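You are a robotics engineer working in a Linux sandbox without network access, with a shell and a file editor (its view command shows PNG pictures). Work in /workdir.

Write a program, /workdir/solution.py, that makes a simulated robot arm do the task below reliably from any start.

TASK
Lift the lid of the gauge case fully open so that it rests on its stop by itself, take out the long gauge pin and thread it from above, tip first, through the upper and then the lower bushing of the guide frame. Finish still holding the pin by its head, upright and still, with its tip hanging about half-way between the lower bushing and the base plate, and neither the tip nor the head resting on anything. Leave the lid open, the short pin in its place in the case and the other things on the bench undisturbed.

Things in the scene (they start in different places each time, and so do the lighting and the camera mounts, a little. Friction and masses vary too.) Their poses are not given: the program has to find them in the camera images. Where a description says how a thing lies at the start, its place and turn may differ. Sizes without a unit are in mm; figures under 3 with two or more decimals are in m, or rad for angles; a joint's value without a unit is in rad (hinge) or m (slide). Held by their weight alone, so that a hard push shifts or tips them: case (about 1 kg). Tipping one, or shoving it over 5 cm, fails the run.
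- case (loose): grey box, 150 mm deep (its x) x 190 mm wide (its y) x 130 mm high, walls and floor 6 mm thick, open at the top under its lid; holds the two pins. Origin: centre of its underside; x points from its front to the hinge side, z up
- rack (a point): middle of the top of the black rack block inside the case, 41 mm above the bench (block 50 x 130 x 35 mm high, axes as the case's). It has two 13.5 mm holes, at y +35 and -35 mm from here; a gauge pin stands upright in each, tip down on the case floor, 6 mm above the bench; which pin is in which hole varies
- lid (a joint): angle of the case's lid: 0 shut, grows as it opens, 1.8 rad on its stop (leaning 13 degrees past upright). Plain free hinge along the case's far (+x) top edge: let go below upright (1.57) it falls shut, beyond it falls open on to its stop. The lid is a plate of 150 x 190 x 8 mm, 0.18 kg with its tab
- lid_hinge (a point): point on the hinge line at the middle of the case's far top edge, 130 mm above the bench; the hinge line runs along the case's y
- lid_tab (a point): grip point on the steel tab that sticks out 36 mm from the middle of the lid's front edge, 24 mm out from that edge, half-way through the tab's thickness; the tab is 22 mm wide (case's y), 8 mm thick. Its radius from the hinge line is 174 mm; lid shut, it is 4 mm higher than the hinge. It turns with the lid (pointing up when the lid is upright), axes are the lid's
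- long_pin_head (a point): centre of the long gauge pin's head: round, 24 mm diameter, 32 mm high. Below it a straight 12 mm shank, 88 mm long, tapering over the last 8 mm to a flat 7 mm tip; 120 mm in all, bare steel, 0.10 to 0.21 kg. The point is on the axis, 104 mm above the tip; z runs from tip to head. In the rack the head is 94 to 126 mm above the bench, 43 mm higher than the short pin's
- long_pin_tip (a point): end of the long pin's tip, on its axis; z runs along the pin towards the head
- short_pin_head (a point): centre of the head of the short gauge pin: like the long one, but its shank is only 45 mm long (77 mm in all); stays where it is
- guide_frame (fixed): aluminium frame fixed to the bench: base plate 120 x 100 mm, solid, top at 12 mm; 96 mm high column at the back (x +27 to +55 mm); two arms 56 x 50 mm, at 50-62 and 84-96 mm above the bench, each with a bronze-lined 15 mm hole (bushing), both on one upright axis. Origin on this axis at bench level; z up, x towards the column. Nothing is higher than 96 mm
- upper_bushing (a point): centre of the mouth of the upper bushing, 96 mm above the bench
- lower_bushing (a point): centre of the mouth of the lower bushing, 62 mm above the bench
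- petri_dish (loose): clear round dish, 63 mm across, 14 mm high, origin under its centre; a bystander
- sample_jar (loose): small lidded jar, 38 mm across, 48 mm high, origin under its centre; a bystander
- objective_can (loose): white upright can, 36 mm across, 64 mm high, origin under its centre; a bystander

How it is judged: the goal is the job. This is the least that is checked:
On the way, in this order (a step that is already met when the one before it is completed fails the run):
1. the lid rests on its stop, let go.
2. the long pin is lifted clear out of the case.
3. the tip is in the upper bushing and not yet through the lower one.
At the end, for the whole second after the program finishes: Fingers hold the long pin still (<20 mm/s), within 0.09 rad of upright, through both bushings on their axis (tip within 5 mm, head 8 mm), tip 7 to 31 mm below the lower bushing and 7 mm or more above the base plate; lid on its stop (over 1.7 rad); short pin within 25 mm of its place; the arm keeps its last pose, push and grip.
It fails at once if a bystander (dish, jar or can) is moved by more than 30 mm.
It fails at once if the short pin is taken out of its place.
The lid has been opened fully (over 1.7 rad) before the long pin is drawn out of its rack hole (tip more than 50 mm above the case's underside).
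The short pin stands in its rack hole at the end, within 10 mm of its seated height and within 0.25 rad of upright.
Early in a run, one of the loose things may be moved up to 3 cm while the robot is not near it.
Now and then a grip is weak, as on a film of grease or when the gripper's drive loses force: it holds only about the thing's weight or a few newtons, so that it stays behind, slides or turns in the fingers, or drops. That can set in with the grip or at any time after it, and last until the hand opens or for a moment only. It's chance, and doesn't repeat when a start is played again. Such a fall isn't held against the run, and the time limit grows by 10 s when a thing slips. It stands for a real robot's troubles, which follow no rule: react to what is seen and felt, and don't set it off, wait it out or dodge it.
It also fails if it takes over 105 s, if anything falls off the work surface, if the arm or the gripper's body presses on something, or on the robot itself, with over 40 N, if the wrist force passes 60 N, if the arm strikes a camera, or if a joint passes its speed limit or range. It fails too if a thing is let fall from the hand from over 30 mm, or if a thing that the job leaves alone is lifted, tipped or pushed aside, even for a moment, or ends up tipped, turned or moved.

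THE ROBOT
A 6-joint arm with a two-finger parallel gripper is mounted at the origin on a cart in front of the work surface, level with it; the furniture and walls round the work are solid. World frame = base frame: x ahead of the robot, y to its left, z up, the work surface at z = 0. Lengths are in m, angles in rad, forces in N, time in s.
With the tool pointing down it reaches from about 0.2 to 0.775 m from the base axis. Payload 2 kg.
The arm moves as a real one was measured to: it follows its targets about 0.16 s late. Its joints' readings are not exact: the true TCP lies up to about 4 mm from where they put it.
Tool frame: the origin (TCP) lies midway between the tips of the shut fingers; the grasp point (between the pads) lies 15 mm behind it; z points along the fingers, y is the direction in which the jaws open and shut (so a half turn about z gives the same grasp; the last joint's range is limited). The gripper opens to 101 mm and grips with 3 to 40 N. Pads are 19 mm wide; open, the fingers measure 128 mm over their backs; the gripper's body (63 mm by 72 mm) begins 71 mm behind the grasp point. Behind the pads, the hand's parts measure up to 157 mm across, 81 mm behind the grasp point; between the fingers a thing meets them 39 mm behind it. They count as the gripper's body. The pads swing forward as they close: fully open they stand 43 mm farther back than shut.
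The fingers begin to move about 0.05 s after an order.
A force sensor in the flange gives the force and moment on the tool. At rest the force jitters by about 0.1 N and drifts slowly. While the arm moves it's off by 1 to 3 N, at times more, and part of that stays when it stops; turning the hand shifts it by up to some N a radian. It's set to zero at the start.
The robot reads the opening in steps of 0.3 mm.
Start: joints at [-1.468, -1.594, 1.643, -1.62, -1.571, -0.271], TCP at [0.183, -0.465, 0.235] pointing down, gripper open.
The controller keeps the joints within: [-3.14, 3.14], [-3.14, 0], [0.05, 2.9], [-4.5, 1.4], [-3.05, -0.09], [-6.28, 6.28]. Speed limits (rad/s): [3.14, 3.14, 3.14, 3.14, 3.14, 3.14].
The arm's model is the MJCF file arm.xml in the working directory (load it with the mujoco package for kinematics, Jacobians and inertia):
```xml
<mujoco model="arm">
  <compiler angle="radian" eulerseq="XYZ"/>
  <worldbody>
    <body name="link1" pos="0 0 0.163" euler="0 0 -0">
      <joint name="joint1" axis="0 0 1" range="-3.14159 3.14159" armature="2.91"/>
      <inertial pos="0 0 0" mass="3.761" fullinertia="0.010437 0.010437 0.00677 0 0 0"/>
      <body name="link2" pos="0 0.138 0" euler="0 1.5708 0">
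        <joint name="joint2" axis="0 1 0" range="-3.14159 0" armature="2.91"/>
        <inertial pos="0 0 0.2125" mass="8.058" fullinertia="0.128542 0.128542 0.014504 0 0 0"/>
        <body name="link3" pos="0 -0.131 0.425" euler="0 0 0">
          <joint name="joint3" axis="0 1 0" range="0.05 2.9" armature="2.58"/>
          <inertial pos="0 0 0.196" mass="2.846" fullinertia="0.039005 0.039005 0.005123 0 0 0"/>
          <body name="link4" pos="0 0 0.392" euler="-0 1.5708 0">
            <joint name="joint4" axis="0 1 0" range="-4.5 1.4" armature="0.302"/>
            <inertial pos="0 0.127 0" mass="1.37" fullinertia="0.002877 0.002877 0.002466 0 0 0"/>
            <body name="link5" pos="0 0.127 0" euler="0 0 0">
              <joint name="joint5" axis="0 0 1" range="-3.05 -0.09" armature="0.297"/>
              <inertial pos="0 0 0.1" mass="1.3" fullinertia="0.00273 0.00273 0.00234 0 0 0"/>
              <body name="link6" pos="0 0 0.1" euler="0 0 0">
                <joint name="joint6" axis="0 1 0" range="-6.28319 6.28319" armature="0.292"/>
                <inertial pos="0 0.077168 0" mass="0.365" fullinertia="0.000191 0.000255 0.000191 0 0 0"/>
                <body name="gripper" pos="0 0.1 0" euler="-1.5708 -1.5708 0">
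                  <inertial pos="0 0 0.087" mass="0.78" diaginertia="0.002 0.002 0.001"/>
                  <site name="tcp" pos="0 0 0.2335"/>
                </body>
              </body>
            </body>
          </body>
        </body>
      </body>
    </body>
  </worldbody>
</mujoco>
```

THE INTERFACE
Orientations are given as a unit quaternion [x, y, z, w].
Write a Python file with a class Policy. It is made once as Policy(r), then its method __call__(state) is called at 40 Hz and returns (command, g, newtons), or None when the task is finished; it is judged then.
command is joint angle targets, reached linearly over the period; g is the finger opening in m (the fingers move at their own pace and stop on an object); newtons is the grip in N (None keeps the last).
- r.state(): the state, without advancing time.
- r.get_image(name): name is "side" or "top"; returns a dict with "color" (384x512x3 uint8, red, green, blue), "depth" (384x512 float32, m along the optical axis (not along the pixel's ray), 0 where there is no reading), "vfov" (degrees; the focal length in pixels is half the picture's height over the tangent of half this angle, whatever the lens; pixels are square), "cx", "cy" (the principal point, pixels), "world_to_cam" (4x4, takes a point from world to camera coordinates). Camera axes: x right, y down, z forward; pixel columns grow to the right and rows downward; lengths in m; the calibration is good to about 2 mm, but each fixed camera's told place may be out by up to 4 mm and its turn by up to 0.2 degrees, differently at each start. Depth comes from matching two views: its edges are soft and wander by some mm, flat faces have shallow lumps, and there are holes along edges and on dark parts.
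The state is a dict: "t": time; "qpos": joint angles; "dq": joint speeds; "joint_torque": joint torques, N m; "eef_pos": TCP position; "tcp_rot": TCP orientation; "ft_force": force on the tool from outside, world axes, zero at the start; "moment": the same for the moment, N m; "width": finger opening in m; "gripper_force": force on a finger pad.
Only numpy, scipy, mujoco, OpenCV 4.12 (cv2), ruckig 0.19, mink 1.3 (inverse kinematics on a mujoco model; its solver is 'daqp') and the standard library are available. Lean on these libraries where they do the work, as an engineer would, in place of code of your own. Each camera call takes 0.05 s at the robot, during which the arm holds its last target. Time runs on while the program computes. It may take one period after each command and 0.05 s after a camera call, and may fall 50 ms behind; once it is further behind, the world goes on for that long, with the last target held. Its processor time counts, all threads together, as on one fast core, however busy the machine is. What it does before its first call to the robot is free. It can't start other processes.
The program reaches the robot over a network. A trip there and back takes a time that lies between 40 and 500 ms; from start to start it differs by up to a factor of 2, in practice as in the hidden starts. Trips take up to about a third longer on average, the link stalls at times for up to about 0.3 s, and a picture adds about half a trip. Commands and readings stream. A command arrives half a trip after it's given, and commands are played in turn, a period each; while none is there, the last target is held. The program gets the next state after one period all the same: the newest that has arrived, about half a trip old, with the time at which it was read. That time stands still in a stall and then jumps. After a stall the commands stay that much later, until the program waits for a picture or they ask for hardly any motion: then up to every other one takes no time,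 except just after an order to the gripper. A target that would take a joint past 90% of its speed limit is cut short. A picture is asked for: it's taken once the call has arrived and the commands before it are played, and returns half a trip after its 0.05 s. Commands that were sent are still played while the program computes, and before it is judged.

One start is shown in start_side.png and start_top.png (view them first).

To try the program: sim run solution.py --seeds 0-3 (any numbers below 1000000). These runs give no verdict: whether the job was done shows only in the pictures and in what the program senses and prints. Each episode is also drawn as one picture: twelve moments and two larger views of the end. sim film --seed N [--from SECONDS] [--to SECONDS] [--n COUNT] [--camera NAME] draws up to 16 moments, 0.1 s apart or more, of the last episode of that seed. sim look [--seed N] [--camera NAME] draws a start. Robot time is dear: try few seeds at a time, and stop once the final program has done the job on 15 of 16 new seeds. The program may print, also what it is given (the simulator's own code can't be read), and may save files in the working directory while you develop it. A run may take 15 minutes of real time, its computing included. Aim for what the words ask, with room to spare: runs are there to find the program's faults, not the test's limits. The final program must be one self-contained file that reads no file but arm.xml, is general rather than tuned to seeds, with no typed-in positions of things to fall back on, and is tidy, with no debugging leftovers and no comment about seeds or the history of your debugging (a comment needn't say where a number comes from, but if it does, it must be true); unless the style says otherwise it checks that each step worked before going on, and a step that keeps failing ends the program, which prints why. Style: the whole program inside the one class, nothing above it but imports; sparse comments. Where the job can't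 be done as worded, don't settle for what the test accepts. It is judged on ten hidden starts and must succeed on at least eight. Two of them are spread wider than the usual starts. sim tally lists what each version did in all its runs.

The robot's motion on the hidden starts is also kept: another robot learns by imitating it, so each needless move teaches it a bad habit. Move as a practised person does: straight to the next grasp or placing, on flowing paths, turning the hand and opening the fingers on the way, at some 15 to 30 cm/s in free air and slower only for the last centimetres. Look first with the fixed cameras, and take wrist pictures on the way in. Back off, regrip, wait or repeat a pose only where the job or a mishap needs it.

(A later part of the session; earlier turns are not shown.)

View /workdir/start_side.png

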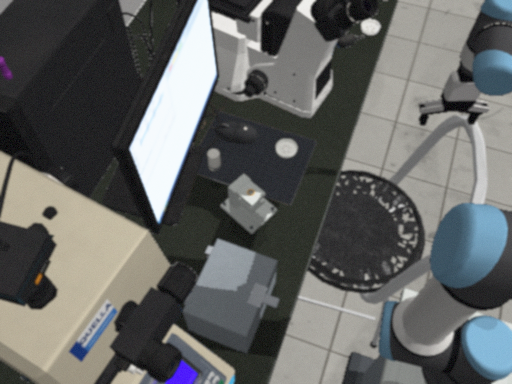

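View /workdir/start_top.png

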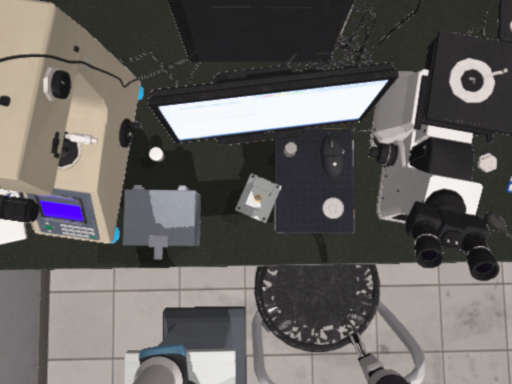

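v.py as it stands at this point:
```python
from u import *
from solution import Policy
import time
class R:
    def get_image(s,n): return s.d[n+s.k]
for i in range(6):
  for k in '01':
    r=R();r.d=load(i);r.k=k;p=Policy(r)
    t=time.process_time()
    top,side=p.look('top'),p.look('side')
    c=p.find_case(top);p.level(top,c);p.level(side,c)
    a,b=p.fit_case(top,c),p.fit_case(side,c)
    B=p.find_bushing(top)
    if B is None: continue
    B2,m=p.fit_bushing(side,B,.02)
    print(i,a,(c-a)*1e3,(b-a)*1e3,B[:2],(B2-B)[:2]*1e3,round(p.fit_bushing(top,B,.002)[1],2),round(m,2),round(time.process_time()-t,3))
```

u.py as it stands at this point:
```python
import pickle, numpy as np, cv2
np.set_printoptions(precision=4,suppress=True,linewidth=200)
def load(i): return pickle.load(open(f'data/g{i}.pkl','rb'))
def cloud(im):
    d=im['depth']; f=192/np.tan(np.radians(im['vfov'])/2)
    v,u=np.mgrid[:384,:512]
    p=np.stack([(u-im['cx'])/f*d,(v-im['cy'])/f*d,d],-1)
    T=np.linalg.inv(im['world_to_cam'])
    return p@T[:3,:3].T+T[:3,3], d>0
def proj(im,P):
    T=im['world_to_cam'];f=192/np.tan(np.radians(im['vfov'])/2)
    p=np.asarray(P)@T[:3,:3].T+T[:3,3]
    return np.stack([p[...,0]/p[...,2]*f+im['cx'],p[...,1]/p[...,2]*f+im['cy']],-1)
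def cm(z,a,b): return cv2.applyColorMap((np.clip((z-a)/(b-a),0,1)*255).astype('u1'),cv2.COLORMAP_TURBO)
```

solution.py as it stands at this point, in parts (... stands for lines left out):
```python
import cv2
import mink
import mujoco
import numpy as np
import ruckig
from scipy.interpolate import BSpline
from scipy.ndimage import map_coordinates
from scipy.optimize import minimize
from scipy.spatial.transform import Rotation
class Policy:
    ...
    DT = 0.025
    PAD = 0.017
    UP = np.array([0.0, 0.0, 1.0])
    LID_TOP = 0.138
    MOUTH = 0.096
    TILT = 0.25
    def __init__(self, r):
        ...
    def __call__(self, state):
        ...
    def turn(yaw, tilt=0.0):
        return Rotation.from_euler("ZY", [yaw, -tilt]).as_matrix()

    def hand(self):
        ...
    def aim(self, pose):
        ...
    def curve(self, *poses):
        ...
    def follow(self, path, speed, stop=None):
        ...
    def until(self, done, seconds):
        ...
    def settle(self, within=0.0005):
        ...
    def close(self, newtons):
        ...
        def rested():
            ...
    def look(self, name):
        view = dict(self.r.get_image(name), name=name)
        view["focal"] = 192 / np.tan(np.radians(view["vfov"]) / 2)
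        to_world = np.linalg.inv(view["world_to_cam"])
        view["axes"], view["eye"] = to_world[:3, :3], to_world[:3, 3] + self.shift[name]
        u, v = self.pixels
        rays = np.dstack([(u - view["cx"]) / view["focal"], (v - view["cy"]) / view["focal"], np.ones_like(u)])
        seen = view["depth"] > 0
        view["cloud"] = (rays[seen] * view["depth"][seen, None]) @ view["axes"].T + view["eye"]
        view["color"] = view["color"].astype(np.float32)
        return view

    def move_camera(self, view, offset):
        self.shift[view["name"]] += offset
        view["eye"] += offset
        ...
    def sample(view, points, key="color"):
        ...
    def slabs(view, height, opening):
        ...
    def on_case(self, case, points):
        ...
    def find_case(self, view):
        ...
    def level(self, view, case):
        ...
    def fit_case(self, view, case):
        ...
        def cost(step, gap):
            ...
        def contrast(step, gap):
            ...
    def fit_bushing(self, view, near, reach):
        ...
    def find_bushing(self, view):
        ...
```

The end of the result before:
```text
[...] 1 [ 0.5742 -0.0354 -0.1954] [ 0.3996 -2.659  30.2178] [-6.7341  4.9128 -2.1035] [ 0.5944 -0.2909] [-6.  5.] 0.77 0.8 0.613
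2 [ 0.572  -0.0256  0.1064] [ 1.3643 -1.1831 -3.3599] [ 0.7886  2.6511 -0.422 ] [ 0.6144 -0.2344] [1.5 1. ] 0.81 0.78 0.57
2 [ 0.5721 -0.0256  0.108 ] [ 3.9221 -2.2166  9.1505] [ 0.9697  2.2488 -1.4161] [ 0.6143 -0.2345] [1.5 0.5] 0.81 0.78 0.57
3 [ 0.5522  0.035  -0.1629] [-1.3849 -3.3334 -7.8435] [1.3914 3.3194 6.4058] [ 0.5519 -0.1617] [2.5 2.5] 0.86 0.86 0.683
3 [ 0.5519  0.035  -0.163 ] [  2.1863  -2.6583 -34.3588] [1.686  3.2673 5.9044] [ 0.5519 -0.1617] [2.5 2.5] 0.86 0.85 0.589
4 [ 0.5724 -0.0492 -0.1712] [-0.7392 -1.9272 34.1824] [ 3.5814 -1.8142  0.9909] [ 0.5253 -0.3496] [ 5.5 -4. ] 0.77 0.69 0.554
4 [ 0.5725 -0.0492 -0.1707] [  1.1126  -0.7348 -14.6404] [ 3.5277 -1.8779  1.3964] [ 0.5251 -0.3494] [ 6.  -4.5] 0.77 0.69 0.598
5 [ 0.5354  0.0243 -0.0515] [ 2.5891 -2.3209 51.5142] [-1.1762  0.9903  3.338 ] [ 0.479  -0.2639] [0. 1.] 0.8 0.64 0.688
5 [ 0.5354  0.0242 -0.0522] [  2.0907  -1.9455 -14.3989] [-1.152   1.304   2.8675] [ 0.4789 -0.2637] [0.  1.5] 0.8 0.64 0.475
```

```bash
cd /workdir; OMP_NUM_THREADS=1 OPENBLAS_NUM_THREADS=1 python v.py | tail -2;  python -m cProfile -s tottime v.py | grep -A16 tottime
```

```text
5 [ 0.5354  0.0243 -0.0515] [ 2.5891 -2.3209 51.5142] [-1.1762  0.9903  3.338 ] [ 0.479  -0.2639] [0. 1.] 0.8 0.64 0.145
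5 [ 0.5354  0.0242 -0.0522] [  2.0907  -1.9455 -14.3989] [-1.152   1.304   2.8675] [ 0.4789 -0.2637] [0.  1.5] 0.8 0.64 0.136
   ncalls  tottime  percall  cumtime  percall filename:lineno(function)
       24    0.547    0.023    0.597    0.025 solution.py:123(look)
       24    0.242    0.010    0.316    0.013 solution.py:176(level)
     2343    0.147    0.000    0.240    0.000 solution.py:140(sample)
   110/91    0.145    0.001    0.255    0.003 {built-in method _imp.exec_dynamic}
      606    0.141    0.000    0.141    0.000 {built-in method marshal.loads}
  110/107    0.140    0.001    0.148    0.001 {built-in method _imp.create_dynamic}
     2306    0.108    0.000    0.137    0.000 solution.py:54(turn)
     2306    0.083    0.000    0.221    0.000 solution.py:166(on_case)
       48    0.075    0.002    0.874    0.018 _optimize.py:700(_minimize_neldermead)
     1295    0.074    0.000    0.428    0.000 solution.py:191(cost)
     7228    0.069    0.000    0.069    0.000 {method 'reduce' of 'numpy.ufunc' objects}
       24    0.062    0.003    0.062    0.003 solution.py:135(move_camera)
     2343    0.060    0.000    0.060    0.000 {remap}
       24    0.047    0.002    0.096    0.004 solution.py:148(slabs)
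       61    0.044    0.001    0.045    0.001 _shape_base_impl.py:676(dstack)
     1133    0.042    0.000    0.042    0.000 {built-in method _io.open_code}
```

```bash
cd /workdir; python - <<'E'
s=open('solution.py').read()
a=s.index('        u, v = self.pixels'); b=s.index('        view["color"] = ')
s=s[:a]+'''        seen = view["depth"] > 0
        u, v = self.pixels
        z = view["depth"]
        local = cv2.merge([(u - float(view["cx"])) * z, (v - float(view["cy"])) * z, z.astype(np.float32)])
        placing = np.c_[view["axes"] / [view["focal"], view["focal"], 1], view["eye"]]
        cloud = cv2.transform(local, placing)
        view["cloud"] = cloud[seen & (abs(cloud[..., 2] - 0.15) < 0.2)]
'''+s[b:]
s=s.replace('''        return Rotation.from_euler("ZY", [yaw, -tilt]).as_matrix()''','''        return Rotation.from_euler("ZY", [yaw, -tilt]).as_matrix()''')
open('solution.py','w').write(s)
E
python v.py | tail -2
cat > devtail.py <<'E'

import pickle, os, time, sys
Base = Policy
class Policy(Base):
    def __init__(s, r):
        s.log=[]; s.pics=[]; s.notes=[]
        class W:
            def state(_): return r.state()
            def get_image(_, n):
                im=r.get_image(n); s.pics.append(dict(im,name=n,t=s.state['t'],pose=s.pose.copy(),st=s.state,shift={k:v.copy() for k,v in s.shift.items()})); return im
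        super().__init__(W())
    def __call__(s, st):
        try: out=super().__call__(st)
        except Exception:
            import traceback; print(traceback.format_exc()); out=None
        f=sys._getframe
        g=s.job; names=[]
        while g is not None and g.gi_frame is not None:
            names.append(f'{g.gi_code.co_name}:{g.gi_frame.f_lineno}'); g=g.gi_yieldfrom
        s.log.append(dict(st,pose=s.pose.copy(),hand=s.hand(),g=s.opening,N=s.grip,ph='/'.join(names[1:-1] if len(names)>2 else names)))
        if out is None:
            k=s.pics[0]['world_to_cam'][0,3]
            name='logs/%s_%05d.pkl'%(TAG,abs(k)*1e5); print('log',name)
            pickle.dump(dict(log=s.log,pics=s.pics,vars={k:v for k,v in vars(s).items() if isinstance(v,(np.ndarray,float,int)) and np.size(v)<50}),open(name,'wb'))
        return out
E
cat > exp1.py <<'E'

    def tab(self, case, angle):
        c, s = np.cos(angle), np.sin(angle)
        p = self.on_case(case, [0.075 - 0.174 * c + 0.004 * s, 0, 0.13 + 0.174 * s + 0.004 * c])
        return np.r_[p, case[2], 0.5 - 0.1 * angle]

    def run(self):
        top, side = self.look("top"), self.look("side")
        c = self.find_case(top); self.level(top, c); self.level(side, c)
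        a, b = self.fit_case(top, c), self.fit_case(side, c)
        case = (a + b) / 2
        self.move_camera(top, np.r_[(case - a)[:2], 0]); self.move_camera(side, np.r_[(case - b)[:2], 0])
        self.case = case
        self.bushing = B = self.fit_bushing(side, self.find_bushing(top), 0.005)[0]
        print(case, B, self.shift)
        g = self.tab(case, 0)
        back = np.r_[self.turn(*g[3:])[:, 2], 0, 0]
        self.opening = 0.05
        yield from self.follow(self.curve(g + 0.12 * back, g + 0.06 * back), 0.3)
        top = self.look("top"); print(self.fit_case(top, self.find_case(top)))
        yield from self.follow(self.curve(g), 0.12)
        yield from self.settle(0.002)
        print('w', (yield from self.close(5)))
        yield from self.follow(np.array([self.tab(case, a) for a in np.linspace(0, 1.74, 100)]), 0.18)
        yield from self.settle(0.002)
        self.opening = 0.05
        yield from self.until(lambda: self.state['width'] > 0.04, 1.5)
        side = self.look('side'); self.look('top')
        n = []
        for y in (-.035, .035):
            p = side['cloud']; h = self.on_case(case, [0, y, 0])
            p = p[(np.hypot(*(p[:, :2] - h[:2]).T) < .02) & (abs(p[:, 2] - .12) < .015)]
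            n.append((len(p), y, np.median(p, 0) - h if len(p) else 0))
        print(n)
        h = np.r_[self.on_case(case, [0, max(n)[1], .110]), case[2], self.TILT]
        up = np.array([0, 0, 1., 0, 0])
        yield from self.follow(self.curve(h + .17 * up, h + .06 * up), .25)
        yield from self.settle(); self.look('side'); self.look('top')
        yield from self.follow(self.curve(h), .1)
        yield from self.settle(0.001)
        print('w', (yield from self.close(20)))
        yield from self.until(lambda: False, .5)
        e = np.r_[B + [0, 0, .104 + .04], h[3:]]
        yield from self.follow(self.curve(h + .17 * up, h + .17 * up, e + .03 * up, e), .2)
        yield from self.until(lambda: False, 1); self.look('side'); self.look('top')
        e[3] = 1.5
        yield from self.follow(self.curve(e), .2)
        yield from self.until(lambda: False, 1); self.look('side'); self.look('top')
        yield
E
mkdir -p logs; (cat solution.py exp1.py; echo 'TAG="e1"'; cat devtail.py) > dev.py; sim run dev.py --seeds 0-2
```

```text
5 [ 0.5354  0.0243 -0.0515] [ 2.5891 -2.3209 51.5142] [-1.1762  0.9903  3.338 ] [ 0.479  -0.2639] [0. 1.] 0.8 0.64 0.143
5 [ 0.5354  0.0242 -0.0522] [  2.0907  -1.9455 -14.3989] [-1.152   1.304   2.8675] [ 0.4789 -0.2637] [0.  1.5] 0.8 0.64 0.13
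seed 0: ran (23.17 s)
  peaks (forces smoothed over 0.04 s; joint_speed as a share of its limit): {'wrist_N': 4.18, 'joint_speed': 0.56}
  printed:
    [ 0.57090908 -0.03270379 -0.19541115] [ 0.59185132 -0.28760809  0.096     ] {'top': array([-0.00359237,  0.0025872 ,  0.00064878]), 'side': array([ 0.00359237, -0.0025872 , -0.00014037])}
    [ 0.57078532 -0.03283951 -0.19639556]
    w 0.022161
    [(0, -0.035, 0), (33, 0.035, array([-0.01111883,  0.00651638,  0.11932208]))]
    w 0.021092999999999997
    log logs/e1_21015.pkl
seed 1: ran (21.62 s)
  peaks (forces smoothed over 0.04 s; joint_speed as a share of its limit): {'wrist_N': 6.01, 'joint_speed': 0.53}
  printed:
    [0.51931521 0.0297977  0.07656794] [ 0.4906001  -0.26019995  0.096     ] {'top': array([ 0.00110534, -0.00296079,  0.00063832]), 'side': array([-0.00110534,  0.00296079, -0.0001463 ])}
    [0.51924939 0.0298171  0.07813864]
    w 0.021894
    [(0, -0.035, 0), (41, 0.035, array([-0.0143781 ,  0.00147985,  0.12618202]))]
    w 0.018956999999999998
    log logs/e1_21681.pkl
seed 2: ran (23.21 s)
  peaks (forces smoothed over 0.04 s; joint_speed as a share of its limit): {'wrist_N': 3.35, 'joint_speed': 0.55}
  printed:
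    [ 0.55284962  0.03665356 -0.15968884] [ 0.55340002 -0.16070007  0.096     ] {'top': array([0.00069571, 0.00165968, 0.00312495]), 'side': array([-0.00069571, -0.00165968,  0.00627325])}
    [ 0.55267358  0.0368563  -0.16302862]
    w 0.022161
    [(38, -0.035, array([-0.01126145,  0.00676586,  0.11926843])), (0, 0.035, 0)]
    w -0.0
    log logs/e1_20271.pkl
seed 0 drawn, picture: /workdir/pics/film_9_0.png
seed 1 drawn, picture: /workdir/pics/film_9_1.png
seed 2 drawn, picture: /workdir/pics/film_9_2.png
3 run
```

View /workdir/pics/film_9_0.png

```bash
cd /workdir; cat >> u.py <<'E'
def L(n): return pickle.load(open(f'logs/{n}.pkl','rb'))
def crop(im,P,r=40,k=5,depth=False):
    u,v=proj(im,np.array(P)).astype(int)
    c=im['color'][...,::-1]
    if depth:
        Q,m=cloud(im);c=cm(Q[...,2],0,.3);c[~m]=0
    c=cv2.copyMakeBorder(np.ascontiguousarray(c),r,r,r,r,0)
    return cv2.resize(c[v:v+2*r,u:u+2*r],None,fx=k,fy=k,interpolation=cv2.INTER_CUBIC if not depth else 0)
def dump(d,t0,t1,step=1):
    for l in d['log'][::step]:
        if t0<=l['t']<=t1: print(f"{l['t']:.2f} {l['ph']:22s}",(l['hand'][:3]*1e3).round(1),((l['pose']-l['hand'])[:3]*1e3).round(1),'w%.1f g%.0f gf%.1f'%(l['width']*1e3,l['g']*1e3,l['gripper_force']),l['ft_force'].round(1),l['moment'].round(2))
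E
cat > v.py <<'E'
from u import *
rows=[]
for n in ('e1_21015','e1_21681','e1_20271'):
    d=L(n);c=d['vars']['case']
    P=[c[0],c[1],.15]
    rows.append(np.hstack([crop(d['pics'][i],P,50,4,dp) for i,dp in((3,0),(3,1),(4,0),(5,0),(6,0))]))
cv2.imwrite('a.png',np.vstack(rows))
dump(L('e1_21015'),0,30,5)
E
python v.py
```

View /workdir/a.png

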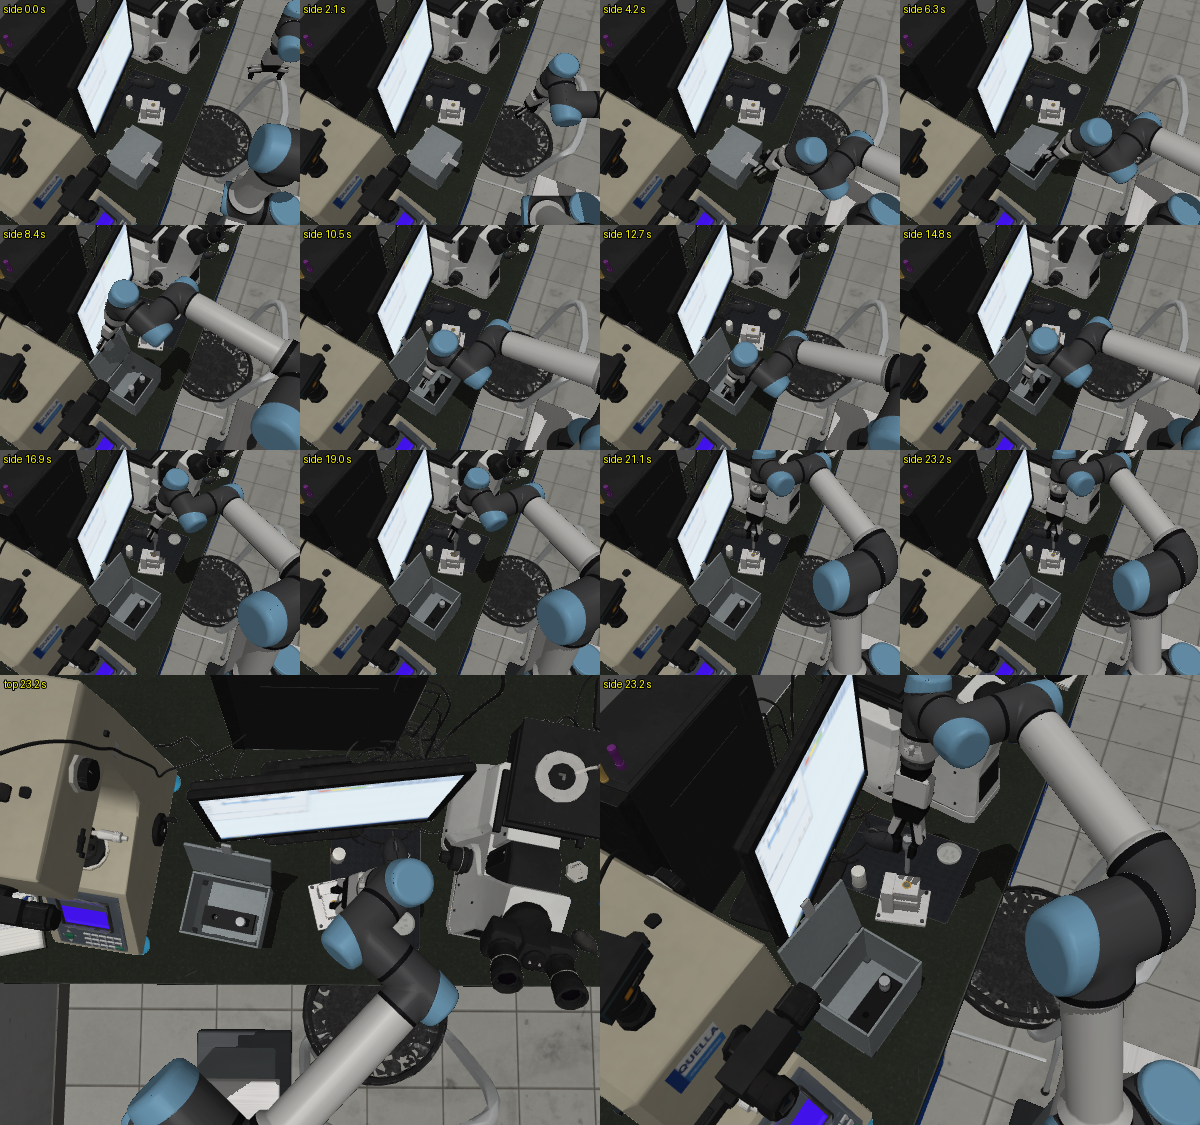

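```text
0.00 run:245/follow:95      [ 182.6 -465.5  252. ] [ 0.  0. -0.] w100.9 g50 gf0.0 [0. 0. 0.] [-0. -0.  0.]
0.78 run:245/follow:95      [ 182.6 -465.5  252. ] [ 1.2  2.4 -0.1] w100.9 g50 gf0.0 [-0.2  0.2 -0. ] [ 0.01 -0.01  0.01]
0.90 run:245/follow:95      [ 182.6 -465.5  252. ] [ 6.7 13.2 -0.4] w100.9 g50 gf0.0 [ 0.  -0.   0.2] [-0.01 -0.   -0.01]
1.02 run:245/follow:95      [ 182.7 -465.4  252. ] [16.9 33.3 -1. ] w95.3 g50 gf0.0 [ 0.8  0.1 -0.2] [-0.01 -0.01 -0.  ]
1.15 run:245/follow:95      [ 183.8 -463.1  251.8] [30.5 59.9 -1.8] w82.8 g50 gf0.0 [-0.  -0.6 -0.6] [-0.09  0.06 -0.01]
1.27 run:245/follow:95      [ 188.3 -454.2  251.6] [42.6 83.3 -2.8] w65.4 g50 gf0.0 [-1.3 -1.   0.4] [-0.1   0.08  0.  ]
1.42 run:245/follow:95      [ 198.5 -434.5  251.2] [49.1 95.9 -3.8] w49.9 g50 gf0.0 [-1.3  0.6 -1.4] [0.09 0.06 0.01]
1.52 run:245/follow:95      [ 207.9 -416.4  250.6] [ 56.4 109.9  -4.9] w49.9 g50 gf0.0 [-2.1 -0.2  0.2] [-0.04  0.13 -0.  ]
1.66 run:245/follow:95      [ 223.7 -385.9  249.7] [ 57.5 111.5  -5.9] w49.9 g50 gf0.0 [-1.3  0.4 -0.3] [0.14 0.16 0.01]
1.78 run:245/follow:95      [ 240.  -354.5  248.5] [ 58.1 112.1  -6.8] w49.9 g50 gf0.0 [-4.3  0.8 -0.9] [0.18 0.2  0.01]
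1.90 run:245/follow:95      [ 255.6 -324.6  247.1] [ 59.7 114.2  -7.9] w49.9 g50 gf0.0 [-1.5 -0.8 -1.1] [ 0.18  0.26 -0.  ]
2.02 run:245/follow:95      [ 272.4 -292.5  245.3] [ 60.2 113.9  -9. ] w49.9 g50 gf0.0 [-1.4  0.6 -2.6] [0.25 0.32 0.01]
2.13 run:245/follow:95      [ 287.1 -264.8  243.5] [ 63.  117.8 -10.6] w49.9 g50 gf0.0 [-3.4  0.3 -0.9] [0.27 0.39 0.01]
2.25 run:245/follow:95      [ 303.  -235.   241.3] [ 64.9 119.4 -12.6] w49.9 g50 gf0.0 [-3.2 -0.5 -0.4] [ 0.26  0.47 -0.01]
2.41 run:245/follow:95      [ 324.9 -194.7  237.9] [ 61.4 110.2 -14.3] w49.9 g50 gf0.0 [-3.2 -0.7 -2.4] [ 0.28  0.6  -0.02]
2.53 run:245/follow:95      [ 342.3 -163.1  234.6] [ 62.8 108.9 -17.8] w49.9 g50 gf0.0 [-7.6 -1.1 -1.4] [ 0.28  0.68 -0.02]
2.65 run:245/follow:95      [ 358.9 -133.9  231. ] [ 64.2 105.6 -23.1] w49.9 g50 gf0.0 [-4.3 -1.1 -2.4] [ 0.23  0.75 -0.01]
2.79 run:245/follow:95      [379.4 -98.7 225.7] [ 57.3  86.1 -27.7] w49.9 g50 gf0.0 [-4.4 -0.9 -3.2] [ 0.23  0.81 -0.02]
2.90 run:245/follow:95      [395.5 -72.3 220.4] [ 48.6  64.4 -31.3] w49.9 g50 gf0.0 [-4.3 -2.4 -2. ] [ 0.19  0.87 -0.01]
3.01 run:245/follow:95      [411.4 -47.7 213.9] [ 34.2  39.8 -27.2] w49.9 g50 gf0.0 [-7.4 -3.2 -2.4] [0.21 0.95 0.02]
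3.54 run:247/follow:95      [445.2  -8.  187. ] [ 0.5  0.1 -0.6] w49.9 g50 gf0.0 [-6.2 -1.5 -3.1] [0.11 1.06 0.02]
3.68 run:247/follow:95      [445.5  -7.9 186.7] [ 3.1 -0.6 -5.7] w49.9 g50 gf0.0 [-6.2 -1.6 -3. ] [0.08 1.06 0.  ]
3.82 run:247/follow:95      [445.6  -7.9 186.7] [  9.6  -1.9 -17.9] w49.9 g50 gf0.0 [-6.  -1.6 -3. ] [0.09 1.06 0.01]
3.91 run:247/follow:95      [445.8  -7.9 186.3] [ 16.4  -3.2 -30.7] w49.9 g50 gf0.0 [-6.  -1.6 -3.1] [ 0.08  1.05 -0.  ]
4.06 run:247/follow:95      [448.6  -8.5 181.3] [ 20.4  -4.  -38.5] w49.9 g50 gf0.0 [-6.  -1.5 -1.7] [ 0.11  1.06 -0.  ]
4.17 run:247/follow:95      [453.8  -9.6 171.9] [ 19.5  -3.8 -36.9] w49.9 g50 gf0.0 [-5.8 -2.5 -2.6] [ 0.09  1.04 -0.01]
4.28 run:247/follow:95      [459.3 -10.7 161.4] [ 14.4  -2.8 -27.4] w49.9 g50 gf0.0 [-5.6 -1.9 -3.4] [ 0.09  1.04 -0.  ]
4.43 settle:106             [466.8 -12.1 147.3] [  7.   -1.3 -13.3] w49.9 g50 gf0.0 [-5.8 -1.4 -2.9] [0.11 1.03 0.  ]
4.56 settle:106             [471.4 -13.  138.4] [ 2.4 -0.4 -4.4] w49.9 g50 gf0.0 [-4.9 -1.1 -3.9] [0.09 1.04 0.  ]
4.68 close:118              [473.2 -13.4 135. ] [ 0.6 -0.1 -1. ] w49.9 g0 gf0.0 [-6.4 -2.5 -2.7] [ 0.08  1.07 -0.  ]
4.81 close:118              [473.6 -13.5 134.2] [ 0.2 -0.  -0.2] w49.9 g0 gf0.0 [-6.1 -2.2 -3. ] [ 0.1   1.05 -0.01]
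4.92 close:118              [473.8 -13.5 134.1] [ 0.  -0.  -0.1] w49.9 g0 gf0.0 [-6.  -2.1 -3.1] [0.08 1.05 0.  ]
5.05 close:118              [473.8 -13.5 134. ] [ 0. -0. -0.] w36.6 g0 gf0.0 [-6.1 -2.  -3.1] [ 0.08  1.05 -0.01]
5.18 close:118              [473.9 -13.8 134.3] [-0.1  0.3 -0.3] w22.2 g0 gf7.0 [-8.5 -3.   0.5] [-0.25  1.14 -0.31]
5.30 run:250/follow:95      [473.9 -13.7 134.3] [-0.1  0.3  0. ] w22.2 g0 gf7.0 [-7.9 -3.   0.2] [-0.35  1.04 -0.34]
5.44 run:250/follow:95      [473.9 -13.7 134.3] [0.1 0.2 6.2] w22.2 g0 gf7.0 [-8.4 -3.1  0.6] [-0.35  1.04 -0.36]
5.55 run:250/follow:95      [473.9 -13.7 134.3] [ 1.9 -0.1 22.6] w22.2 g0 gf7.0 [-7.9 -3.4  0.7] [-0.33  1.04 -0.36]
5.68 run:250/follow:95      [473.8 -13.7 134.6] [ 6.7 -1.1 43.9] w22.2 g0 gf6.6 [-3.6 -4.3 -3.6] [-0.49  0.53 -0.37]
5.81 run:250/follow:95      [474.  -13.7 139. ] [14.  -2.6 60.6] w22.2 g0 gf6.6 [-3.4 -3.2 -5.6] [-0.28  0.82 -0.36]
5.92 run:250/follow:95      [475.  -13.9 150.4] [23.1 -4.4 69.1] w22.2 g0 gf7.0 [-8.  -3.1 -4.4] [ 0.01  2.29 -0.36]
6.06 run:250/follow:95      [479.2 -14.7 170.6] [31.4 -6.  67.3] w22.2 g0 gf7.1 [-7.5 -2.3 -4.6] [ 0.07  2.04 -0.34]
6.14 run:250/follow:95      [483.  -15.5 183.8] [42.3 -8.2 70.8] w22.2 g0 gf7.3 [-8.7 -2.8 -3.8] [-0.04  2.03 -0.41]
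6.30 run:250/follow:95      [493.5 -17.7 209.3] [48.5 -9.3 59.9] w22.2 g0 gf7.3 [-9.3 -4.9 -4.3] [-0.38  1.93 -0.53]
6.42 run:250/follow:95      [504.7 -20.  228.4] [ 55.7 -10.6  53.1] w22.2 g0 gf6.9 [-8.6 -4.2 -5.5] [-0.47  1.78 -0.54]
6.57 run:250/follow:95      [520.3 -23.1 248.2] [ 60.  -11.5  43.1] w22.2 g0 gf5.9 [-7.8 -5.4 -5.3] [-0.52  1.52 -0.49]
6.68 run:250/follow:95      [535.1 -26.  262.6] [ 66.1 -12.7  35.8] w22.2 g0 gf4.8 [-5.1 -4.3 -4.3] [-0.5   1.52 -0.43]
6.81 run:250/follow:95      [552.7 -29.5 275.9] [ 70.1 -13.5  26.7] w21.9 g0 gf4.7 [-6.7 -4.3 -4.7] [-0.32  1.48 -0.33]
6.92 run:250/follow:95      [569.2 -32.7 285.5] [ 75.5 -14.6  18.5] w21.9 g0 gf4.6 [-8.7 -2.9 -2.7] [-0.3   1.47 -0.31]
7.07 run:250/follow:95      [593.7 -37.5 295.7] [ 70.8 -13.7   7.2] w21.9 g0 gf4.4 [-8.2 -3.  -1.9] [-0.33  1.39 -0.28]
7.18 run:250/follow:95      [613.6 -41.5 300.8] [ 61.6 -11.9   0.4] w21.9 g0 gf4.3 [-7.9 -2.2 -1. ] [-0.38  1.26 -0.26]
7.30 run:250/follow:95      [633.9 -45.5 303.5] [43.2 -8.2 -2.7] w21.9 g0 gf4.3 [-7.4 -4.1 -1.4] [-0.48  1.13 -0.26]
7.43 settle:106             [655.7 -49.9 303.6] [21.4 -3.9 -2.8] w21.9 g0 gf4.2 [-6.4 -3.4 -0.1] [-0.56  0.84 -0.26]
7.54 settle:106             [668.3 -52.3 302.3] [ 8.8 -1.4 -1.5] w21.9 g0 gf4.2 [-5.8 -2.5 -0.2] [-0.59  0.71 -0.22]
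7.68 run:253/until:102      [675.2 -53.7 301.3] [ 1.8 -0.  -0.5] w21.9 g50 gf4.3 [-6.7 -3.2 -0.2] [-0.52  0.77 -0.19]
7.81 run:253/until:102      [676.7 -54.  301. ] [ 0.4  0.2 -0.2] w21.9 g50 gf4.3 [-6.  -2.8 -1.2] [-0.46  0.85 -0.2 ]
7.93 run:253/until:102      [677. -54. 301.] [ 0.1  0.3 -0.2] w21.9 g50 gf4.3 [-5.8 -2.7 -1.1] [-0.47  0.87 -0.2 ]
8.05 run:253/until:102      [677.1 -53.8 300.9] [ 0.  0. -0.] w29.9 g50 gf0.0 [-5.6 -1.  -2.3] [0.05 0.76 0.01]
8.95 run:263/follow:95      [677.1 -53.7 300.8] [-0.3  0.2 -0.1] w49.9 g50 gf0.0 [-5.9 -1.2 -1.8] [0.04 0.75 0.02]
9.05 run:263/follow:95      [677.1 -53.7 300.8] [-5.5  3.1 -1.2] w49.9 g50 gf0.0 [-5.7 -1.5 -2.1] [0.05 0.75 0.02]
9.20 run:263/follow:95      [677.1 -53.7 300.9] [-19.8  11.   -5.4] w49.9 g50 gf0.0 [-5.7 -1.4 -2. ] [0.04 0.76 0.02]
9.32 run:263/follow:95      [676.9 -53.6 300.8] [-41.6  23.2 -15. ] w49.9 g50 gf0.0 [-5.4 -1.3 -1.8] [0.05 0.73 0.02]
9.45 run:263/follow:95      [674. -52. 300.] [-61.4  34.3 -31. ] w49.9 g50 gf0.0 [-5.6 -2.2 -1.6] [-0.02  0.69  0.  ]
9.58 run:263/follow:95      [663.3 -46.1 297.1] [-68.6  38.3 -51.5] w49.9 g50 gf0.0 [-5.2 -2.4 -1.3] [-0.04  0.65 -0.01]
9.69 run:263/follow:95      [648.4 -37.7 291.5] [-65.   36.2 -74.1] w49.9 g50 gf0.0 [-5.1 -2.4 -2. ] [-0.01  0.71  0.  ]
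9.83 run:263/follow:95      [626.  -25.1 278.6] [-47.3  26.2 -87. ] w49.9 g50 gf0.0 [-5.6 -1.3 -0.9] [0.03 0.66 0.02]
9.97 run:263/follow:95      [605.4 -13.5 258.1] [-27.6  15.1 -82.4] w49.9 g50 gf0.0 [-8.7 -1.4 -2.5] [0.03 0.72 0.01]
10.08 run:263/follow:95      [591.8  -5.9 234.5] [-14.1   7.5 -64.3] w49.9 g50 gf0.0 [-6.2 -0.4 -1.1] [0.07 0.7  0.04]
10.19 settle:106             [583.9  -1.5 211.1] [ -6.2   3.2 -41.1] w49.9 g50 gf0.0 [-7.2 -0.2 -1.4] [0.04 0.72 0.03]
10.33 settle:106             [579.2   0.9 186.6] [ -1.5   0.7 -16.6] w49.9 g50 gf0.0 [-5.7 -1.9 -2.8] [0.02 0.68 0.04]
10.47 settle:106             [577.9   1.5 174.4] [-0.2  0.1 -4.4] w49.9 g50 gf0.0 [-5.3 -0.9 -2.3] [0.02 0.65 0.02]
10.56 settle:106             [577.8   1.6 171.5] [-0.1  0.  -1.5] w49.9 g50 gf0.0 [-6.5 -1.7 -1.4] [0.03 0.65 0.03]
11.47 run:265/follow:95      [577.7   1.6 170. ] [-0.  -0.  -0.3] w49.9 g50 gf0.0 [-6.4 -1.8 -1.1] [0.02 0.62 0.02]
11.61 run:265/follow:95      [577.7   1.6 170. ] [-0.   0.  -6.4] w49.9 g50 gf0.0 [-6.4 -1.9 -1.1] [0.02 0.63 0.02]
11.73 run:265/follow:95      [577.7   1.6 170. ] [  0.    0.  -18.4] w49.9 g50 gf0.0 [-6.  -1.8 -1.1] [0.01 0.64 0.02]
11.84 run:265/follow:95      [577.8   1.6 169.7] [ -0.    0.  -30.5] w49.9 g50 gf0.0 [-6.3 -2.3 -1. ] [0.01 0.63 0.01]
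11.97 run:265/follow:95      [577.8   1.6 165.3] [ -0.1   0.  -38.6] w49.9 g50 gf0.0 [-5.9 -2.7 -1.8] [0.   0.62 0.01]
12.10 run:265/follow:95      [577.8   1.6 156.5] [ -0.1   0.  -41.5] w49.9 g50 gf0.0 [-6.3 -2.1 -1.6] [0.01 0.62 0.02]
12.22 run:265/follow:95      [577.8   1.6 145. ] [ -0.1   0.  -34.9] w49.9 g50 gf0.0 [-6.3 -1.6 -0.8] [0.02 0.62 0.  ]
12.36 settle:106             [577.8   1.6 132.1] [ -0.1   0.  -22.1] w49.9 g50 gf0.0 [-5.8 -1.2 -1.7] [0.01 0.64 0.02]
12.47 settle:106             [577.8   1.6 122.1] [ -0.1   0.  -12.1] w49.9 g50 gf0.0 [-6.4 -0.8 -1.3] [0.   0.62 0.01]
12.58 settle:106             [577.6   1.6 114.1] [ 0.1 -0.  -4.1] w49.9 g50 gf0.0 [-5.6 -1.2 -2. ] [0.03 0.63 0.03]
12.72 close:118              [577.6   1.6 110.8] [ 0.1 -0.  -0.8] w49.9 g0 gf0.0 [-6.3 -1.7 -2.1] [0.02 0.63 0.02]
12.85 close:118              [577.7   1.6 110.1] [ 0.   0.  -0.1] w49.9 g0 gf0.0 [-5.9 -1.5 -1.4] [0.03 0.63 0.02]
12.98 close:118              [577.7   1.6 110. ] [ 0. -0. -0.] w49.9 g0 gf0.0 [-5.8 -1.6 -1.2] [0.02 0.62 0.01]
13.11 close:118              [577.7   1.6 110. ] [ 0. -0. -0.] w36.6 g0 gf0.0 [-5.5 -1.6 -1.6] [0.01 0.6  0.01]
13.23 close:118              [577.7   1.6 110.1] [-0.   0.  -0.1] w21.1 g0 gf15.4 [-5.7 -2.   2.9] [-0.13  0.31 -0.01]
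13.36 run:268/until:102      [577.8   1.6 110.2] [-0.1  0.  -0.2] w21.1 g0 gf16.1 [-6.4 -1.9  0. ] [-0.01  0.56  0.02]
13.47 run:268/until:102      [577.8   1.6 110.2] [-0.1  0.  -0.2] w21.1 g0 gf16.1 [-6.4 -2.3 -0. ] [-0.02  0.54  0.01]
13.59 run:268/until:102      [577.8   1.6 110.2] [-0.1  0.  -0.2] w21.1 g0 gf16.1 [-6.3 -2.   0. ] [-0.01  0.56  0.02]
13.72 run:268/until:102      [577.9   1.6 110.2] [-0.1  0.  -0.2] w21.1 g0 gf16.1 [-6.7 -2.3  0.1] [-0.01  0.56  0.03]
13.84 run:270/follow:95      [577.8   1.6 110.2] [-0.1  0.   0.1] w21.1 g0 gf16.1 [-6.3 -2.1 -0.1] [-0.01  0.54  0.01]
13.98 run:270/follow:95      [577.9   1.6 110.2] [-0.1  0.   6.3] w21.1 g0 gf16.1 [-6.3 -2.1  0.2] [-0.01  0.56  0.02]
14.10 run:270/follow:95      [577.8   1.6 110.2] [-0.1  0.  23.1] w21.1 g0 gf16.1 [-6.5 -2.   0.4] [-0.01  0.55  0.02]
14.24 run:270/follow:95      [577.6   1.7 110.6] [ 0.1 -0.  46.8] w21.1 g0 gf16.2 [-6.8 -2.1 -3.7] [0.05 0.87 0.03]
14.36 run:270/follow:95      [577.4   1.7 115.4] [ 0.3 -0.1 67.1] w21.1 g0 gf16.5 [-6.3 -2.  -4.5] [0.05 0.83 0.02]
14.47 run:270/follow:95      [577.5   1.7 126.6] [ 0.2 -0.  80.8] w21.1 g0 gf16.5 [-5.8 -1.9 -3.1] [0.04 0.81 0.02]
14.61 run:270/follow:95      [577.7   1.6 148.1] [-0.   0.  84.3] w21.1 g0 gf16.6 [-5.6 -2.6 -3.3] [0.02 0.74 0.01]
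14.73 run:270/follow:95      [577.9   1.6 171.8] [-0.2  0.  85.6] w21.1 g0 gf16.6 [-6.5 -2.4 -3.4] [0.01 0.76 0.02]
14.85 run:270/follow:95      [578.    1.6 194.9] [-0.2 -2.4 85. ] w21.1 g0 gf16.6 [-6.8 -1.9 -4.7] [0.02 0.76 0.02]
14.98 run:270/follow:95      [578.    1.6 221.5] [  1.  -27.3  57.6] w21.1 g0 gf16.6 [-7.5 -1.5 -4.5] [0.01 0.77 0.02]
15.09 run:270/follow:95      [578.    1.6 243.1] [  2.2 -52.3  35. ] w21.1 g0 gf16.6 [-7.4 -0.6 -2.9] [0.06 0.75 0.02]
15.22 run:270/follow:95      [578.3  -0.5 268. ] [  3.2 -75.1   9.3] w21.1 g0 gf16.6 [-6.   0.4 -1.8] [0.29 0.68 0.09]
15.36 run:270/follow:95      [578.9 -17.5 276.9] [  3.8 -83.1  -0.4] w21.1 g0 gf16.6 [-5.9 -2.1 -3.7] [0.1  0.73 0.05]
15.49 run:270/follow:95      [580.  -42.1 277.9] [  3.9 -83.5  -2.3] w21.1 g0 gf16.6 [-6.8 -1.9 -2.4] [0.04 0.74 0.03]
15.61 run:270/follow:95      [581.2 -65.  277.4] [  4.  -85.5  -2.7] w21.1 g0 gf16.6 [-4.9 -1.5 -2.7] [0.05 0.72 0.03]
15.72 run:270/follow:95      [582.3 -88.2 276.6] [  4.1 -87.3  -3.2] w21.1 g0 gf16.6 [-4.7 -1.6 -3.1] [0.02 0.73 0.03]
15.87 run:270/follow:95      [ 583.7 -116.4  275.7] [  3.9 -83.9  -4.2] w21.1 g0 gf16.6 [-5.3 -0.3 -4. ] [0.05 0.73 0.03]
15.98 run:270/follow:95      [ 584.8 -139.7  274.9] [  4.  -85.4  -6.3] w21.1 g0 gf16.6 [-6.2 -1.3 -3.4] [0.04 0.75 0.04]
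16.10 run:270/follow:95      [ 586.  -163.   273.9] [  4.  -86.7  -9.7] w21.1 g0 gf16.6 [-5.5 -2.  -3.3] [0.02 0.75 0.02]
16.22 run:270/follow:95      [ 587.1 -186.3  272.4] [  4.  -86.4 -15.7] w21.1 g0 gf16.6 [-6.3 -1.9 -3.1] [0.05 0.75 0.04]
16.36 run:270/follow:95      [ 588.5 -214.4  269.6] [  3.3 -71.4 -23.2] w21.1 g0 gf16.6 [-5.4 -2.7 -4. ] [0.02 0.77 0.02]
16.48 run:270/follow:95      [ 589.6 -237.4  266.1] [  2.2 -50.2 -25.7] w21.1 g0 gf16.6 [-5.9 -1.  -3.3] [0.05 0.72 0.02]
16.61 run:271/until:102      [ 590.8 -262.4  259.4] [  1.  -25.2 -19.4] w21.1 g0 gf16.6 [-6.  -2.5 -3.6] [-0.14  0.72 -0.  ]
16.72 run:271/until:102      [ 591.3 -275.9  253.3] [  0.6 -11.7 -13.3] w21.1 g0 gf16.6 [-6.5 -0.9 -3.8] [-0.08  0.75  0.01]
16.85 run:271/until:102      [ 591.6 -284.6  245. ] [ 0.3 -3.  -5. ] w21.1 g0 gf16.6 [-6.1 -2.1 -2.7] [-0.04  0.75  0.  ]
16.98 run:271/until:102      [ 591.7 -286.9  240.8] [ 0.2 -0.7 -0.8] w21.1 g0 gf16.6 [-5.8 -2.3 -3.3] [-0.01  0.78  0.02]
17.09 run:271/until:102      [ 591.7 -287.4  240. ] [ 0.1 -0.2 -0. ] w21.1 g0 gf16.5 [-6.1 -1.9 -2.3] [0.03 0.73 0.02]
17.21 run:271/until:102      [ 591.8 -287.5  239.8] [ 0.1 -0.1  0.2] w21.1 g0 gf16.5 [-6.  -1.7 -3.1] [0.05 0.74 0.02]
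17.34 run:271/until:102      [ 591.8 -287.5  239.8] [ 0.1 -0.1  0.2] w21.1 g0 gf16.5 [-6.1 -1.9 -2.9] [0.03 0.75 0.03]
17.48 run:271/until:102      [ 591.8 -287.6  239.8] [ 0.1 -0.1  0.2] w21.1 g0 gf16.4 [-6.2 -1.7 -2.9] [-0.    0.73  0.03]
17.61 run:273/follow:95      [ 591.8 -287.5  239.8] [ 0.1 -0.1  0.2] w21.1 g0 gf16.4 [-6.7 -1.9 -3.1] [-0.    0.78  0.01]
18.50 run:273/follow:95      [ 591.8 -287.5  239.8] [ 0.1 -0.1  0.2] w21.1 g0 gf16.4 [-6.5 -2.6 -3. ] [0.01 0.78 0.02]
18.64 run:273/follow:95      [ 591.8 -287.6  239.8] [ 0.1 -0.1  0.2] w21.1 g0 gf16.5 [-6.6 -2.3 -2.9] [0.02 0.74 0.04]
18.77 run:273/follow:95      [ 591.8 -287.5  239.8] [ 0.1 -0.1  0.2] w21.1 g0 gf16.5 [-6.4 -2.1 -3.2] [0.02 0.75 0.01]
18.89 run:273/follow:95      [ 591.8 -287.5  239.8] [ 0.1 -0.1  0.2] w21.1 g0 gf16.5 [-5.2 -2.3 -3. ] [0.01 0.73 0.  ]
19.02 run:273/follow:95      [ 591.8 -287.4  239.8] [ 0.1 -0.2  0.2] w21.1 g0 gf16.6 [-6.5 -3.  -3.7] [-0.02  0.77  0.02]
19.12 run:273/follow:95      [ 591.8 -287.4  239.6] [ 0.1 -0.2  0.4] w21.1 g0 gf16.6 [-8.  -2.4 -2.2] [-0.06  0.8   0.05]
19.25 run:273/follow:95      [ 591.7 -287.5  239.7] [ 0.1 -0.1  0.3] w21.1 g0 gf16.6 [-8.9 -4.  -3.1] [-0.27  0.77  0.05]
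19.38 run:273/follow:95      [ 591.8 -287.6  239.7] [0.1 0.  0.3] w21.1 g0 gf16.6 [-8.4 -5.4 -3.9] [-0.43  0.78  0.07]
19.52 run:273/follow:95      [ 591.8 -287.7  239.7] [0.  0.1 0.3] w21.1 g0 gf16.6 [-7.7 -7.1 -2.2] [-0.57  0.68  0.09]
19.63 run:273/follow:95      [ 591.9 -287.7  239.7] [-0.   0.1  0.3] w21.1 g0 gf16.6 [-8.7 -6.8 -3. ] [-0.68  0.62  0.12]
19.76 run:273/follow:95      [ 591.9 -287.8  239.8] [-0.   0.2  0.2] w21.1 g0 gf16.6 [ -7.9 -10.   -3.3] [-0.83  0.5   0.13]
19.89 run:274/until:102      [ 591.9 -287.8  239.8] [-0.1  0.2  0.2] w21.1 g0 gf16.6 [ -7.3 -11.1  -3.2] [-0.9   0.34  0.15]
20.00 run:274/until:102      [ 592.  -287.8  239.7] [-0.1  0.1  0.3] w21.1 g0 gf16.6 [ -5.6 -10.5  -3.7] [-0.91  0.25  0.15]
20.14 run:274/until:102      [ 591.9 -287.6  239.7] [-0.1  0.   0.3] w21.1 g0 gf16.6 [ -5.5 -11.7  -3.4] [-0.93  0.19  0.15]
20.24 run:274/until:102      [ 591.9 -287.6  239.7] [-0.  -0.   0.3] w21.1 g0 gf16.5 [ -5.8 -11.8  -3.5] [-0.96  0.2   0.18]
20.38 run:274/until:102      [ 591.8 -287.6  239.8] [ 0.  -0.   0.2] w21.1 g0 gf16.4 [ -5.5 -12.2  -3.5] [-0.94  0.19  0.17]
20.51 run:274/until:102      [ 591.8 -287.6  239.8] [ 0.  -0.   0.2] w21.1 g0 gf16.4 [ -5.  -11.9  -3.7] [-0.94  0.17  0.15]
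20.64 run:274/until:102      [ 591.8 -287.6  239.8] [ 0.  -0.   0.2] w21.1 g0 gf16.5 [ -5.  -12.5  -3.6] [-0.98  0.19  0.16]
20.74 run:274/until:102      [ 591.8 -287.6  239.8] [ 0.  -0.   0.2] w21.1 g0 gf16.5 [ -5.3 -12.1  -3.8] [-0.97  0.2   0.16]
```

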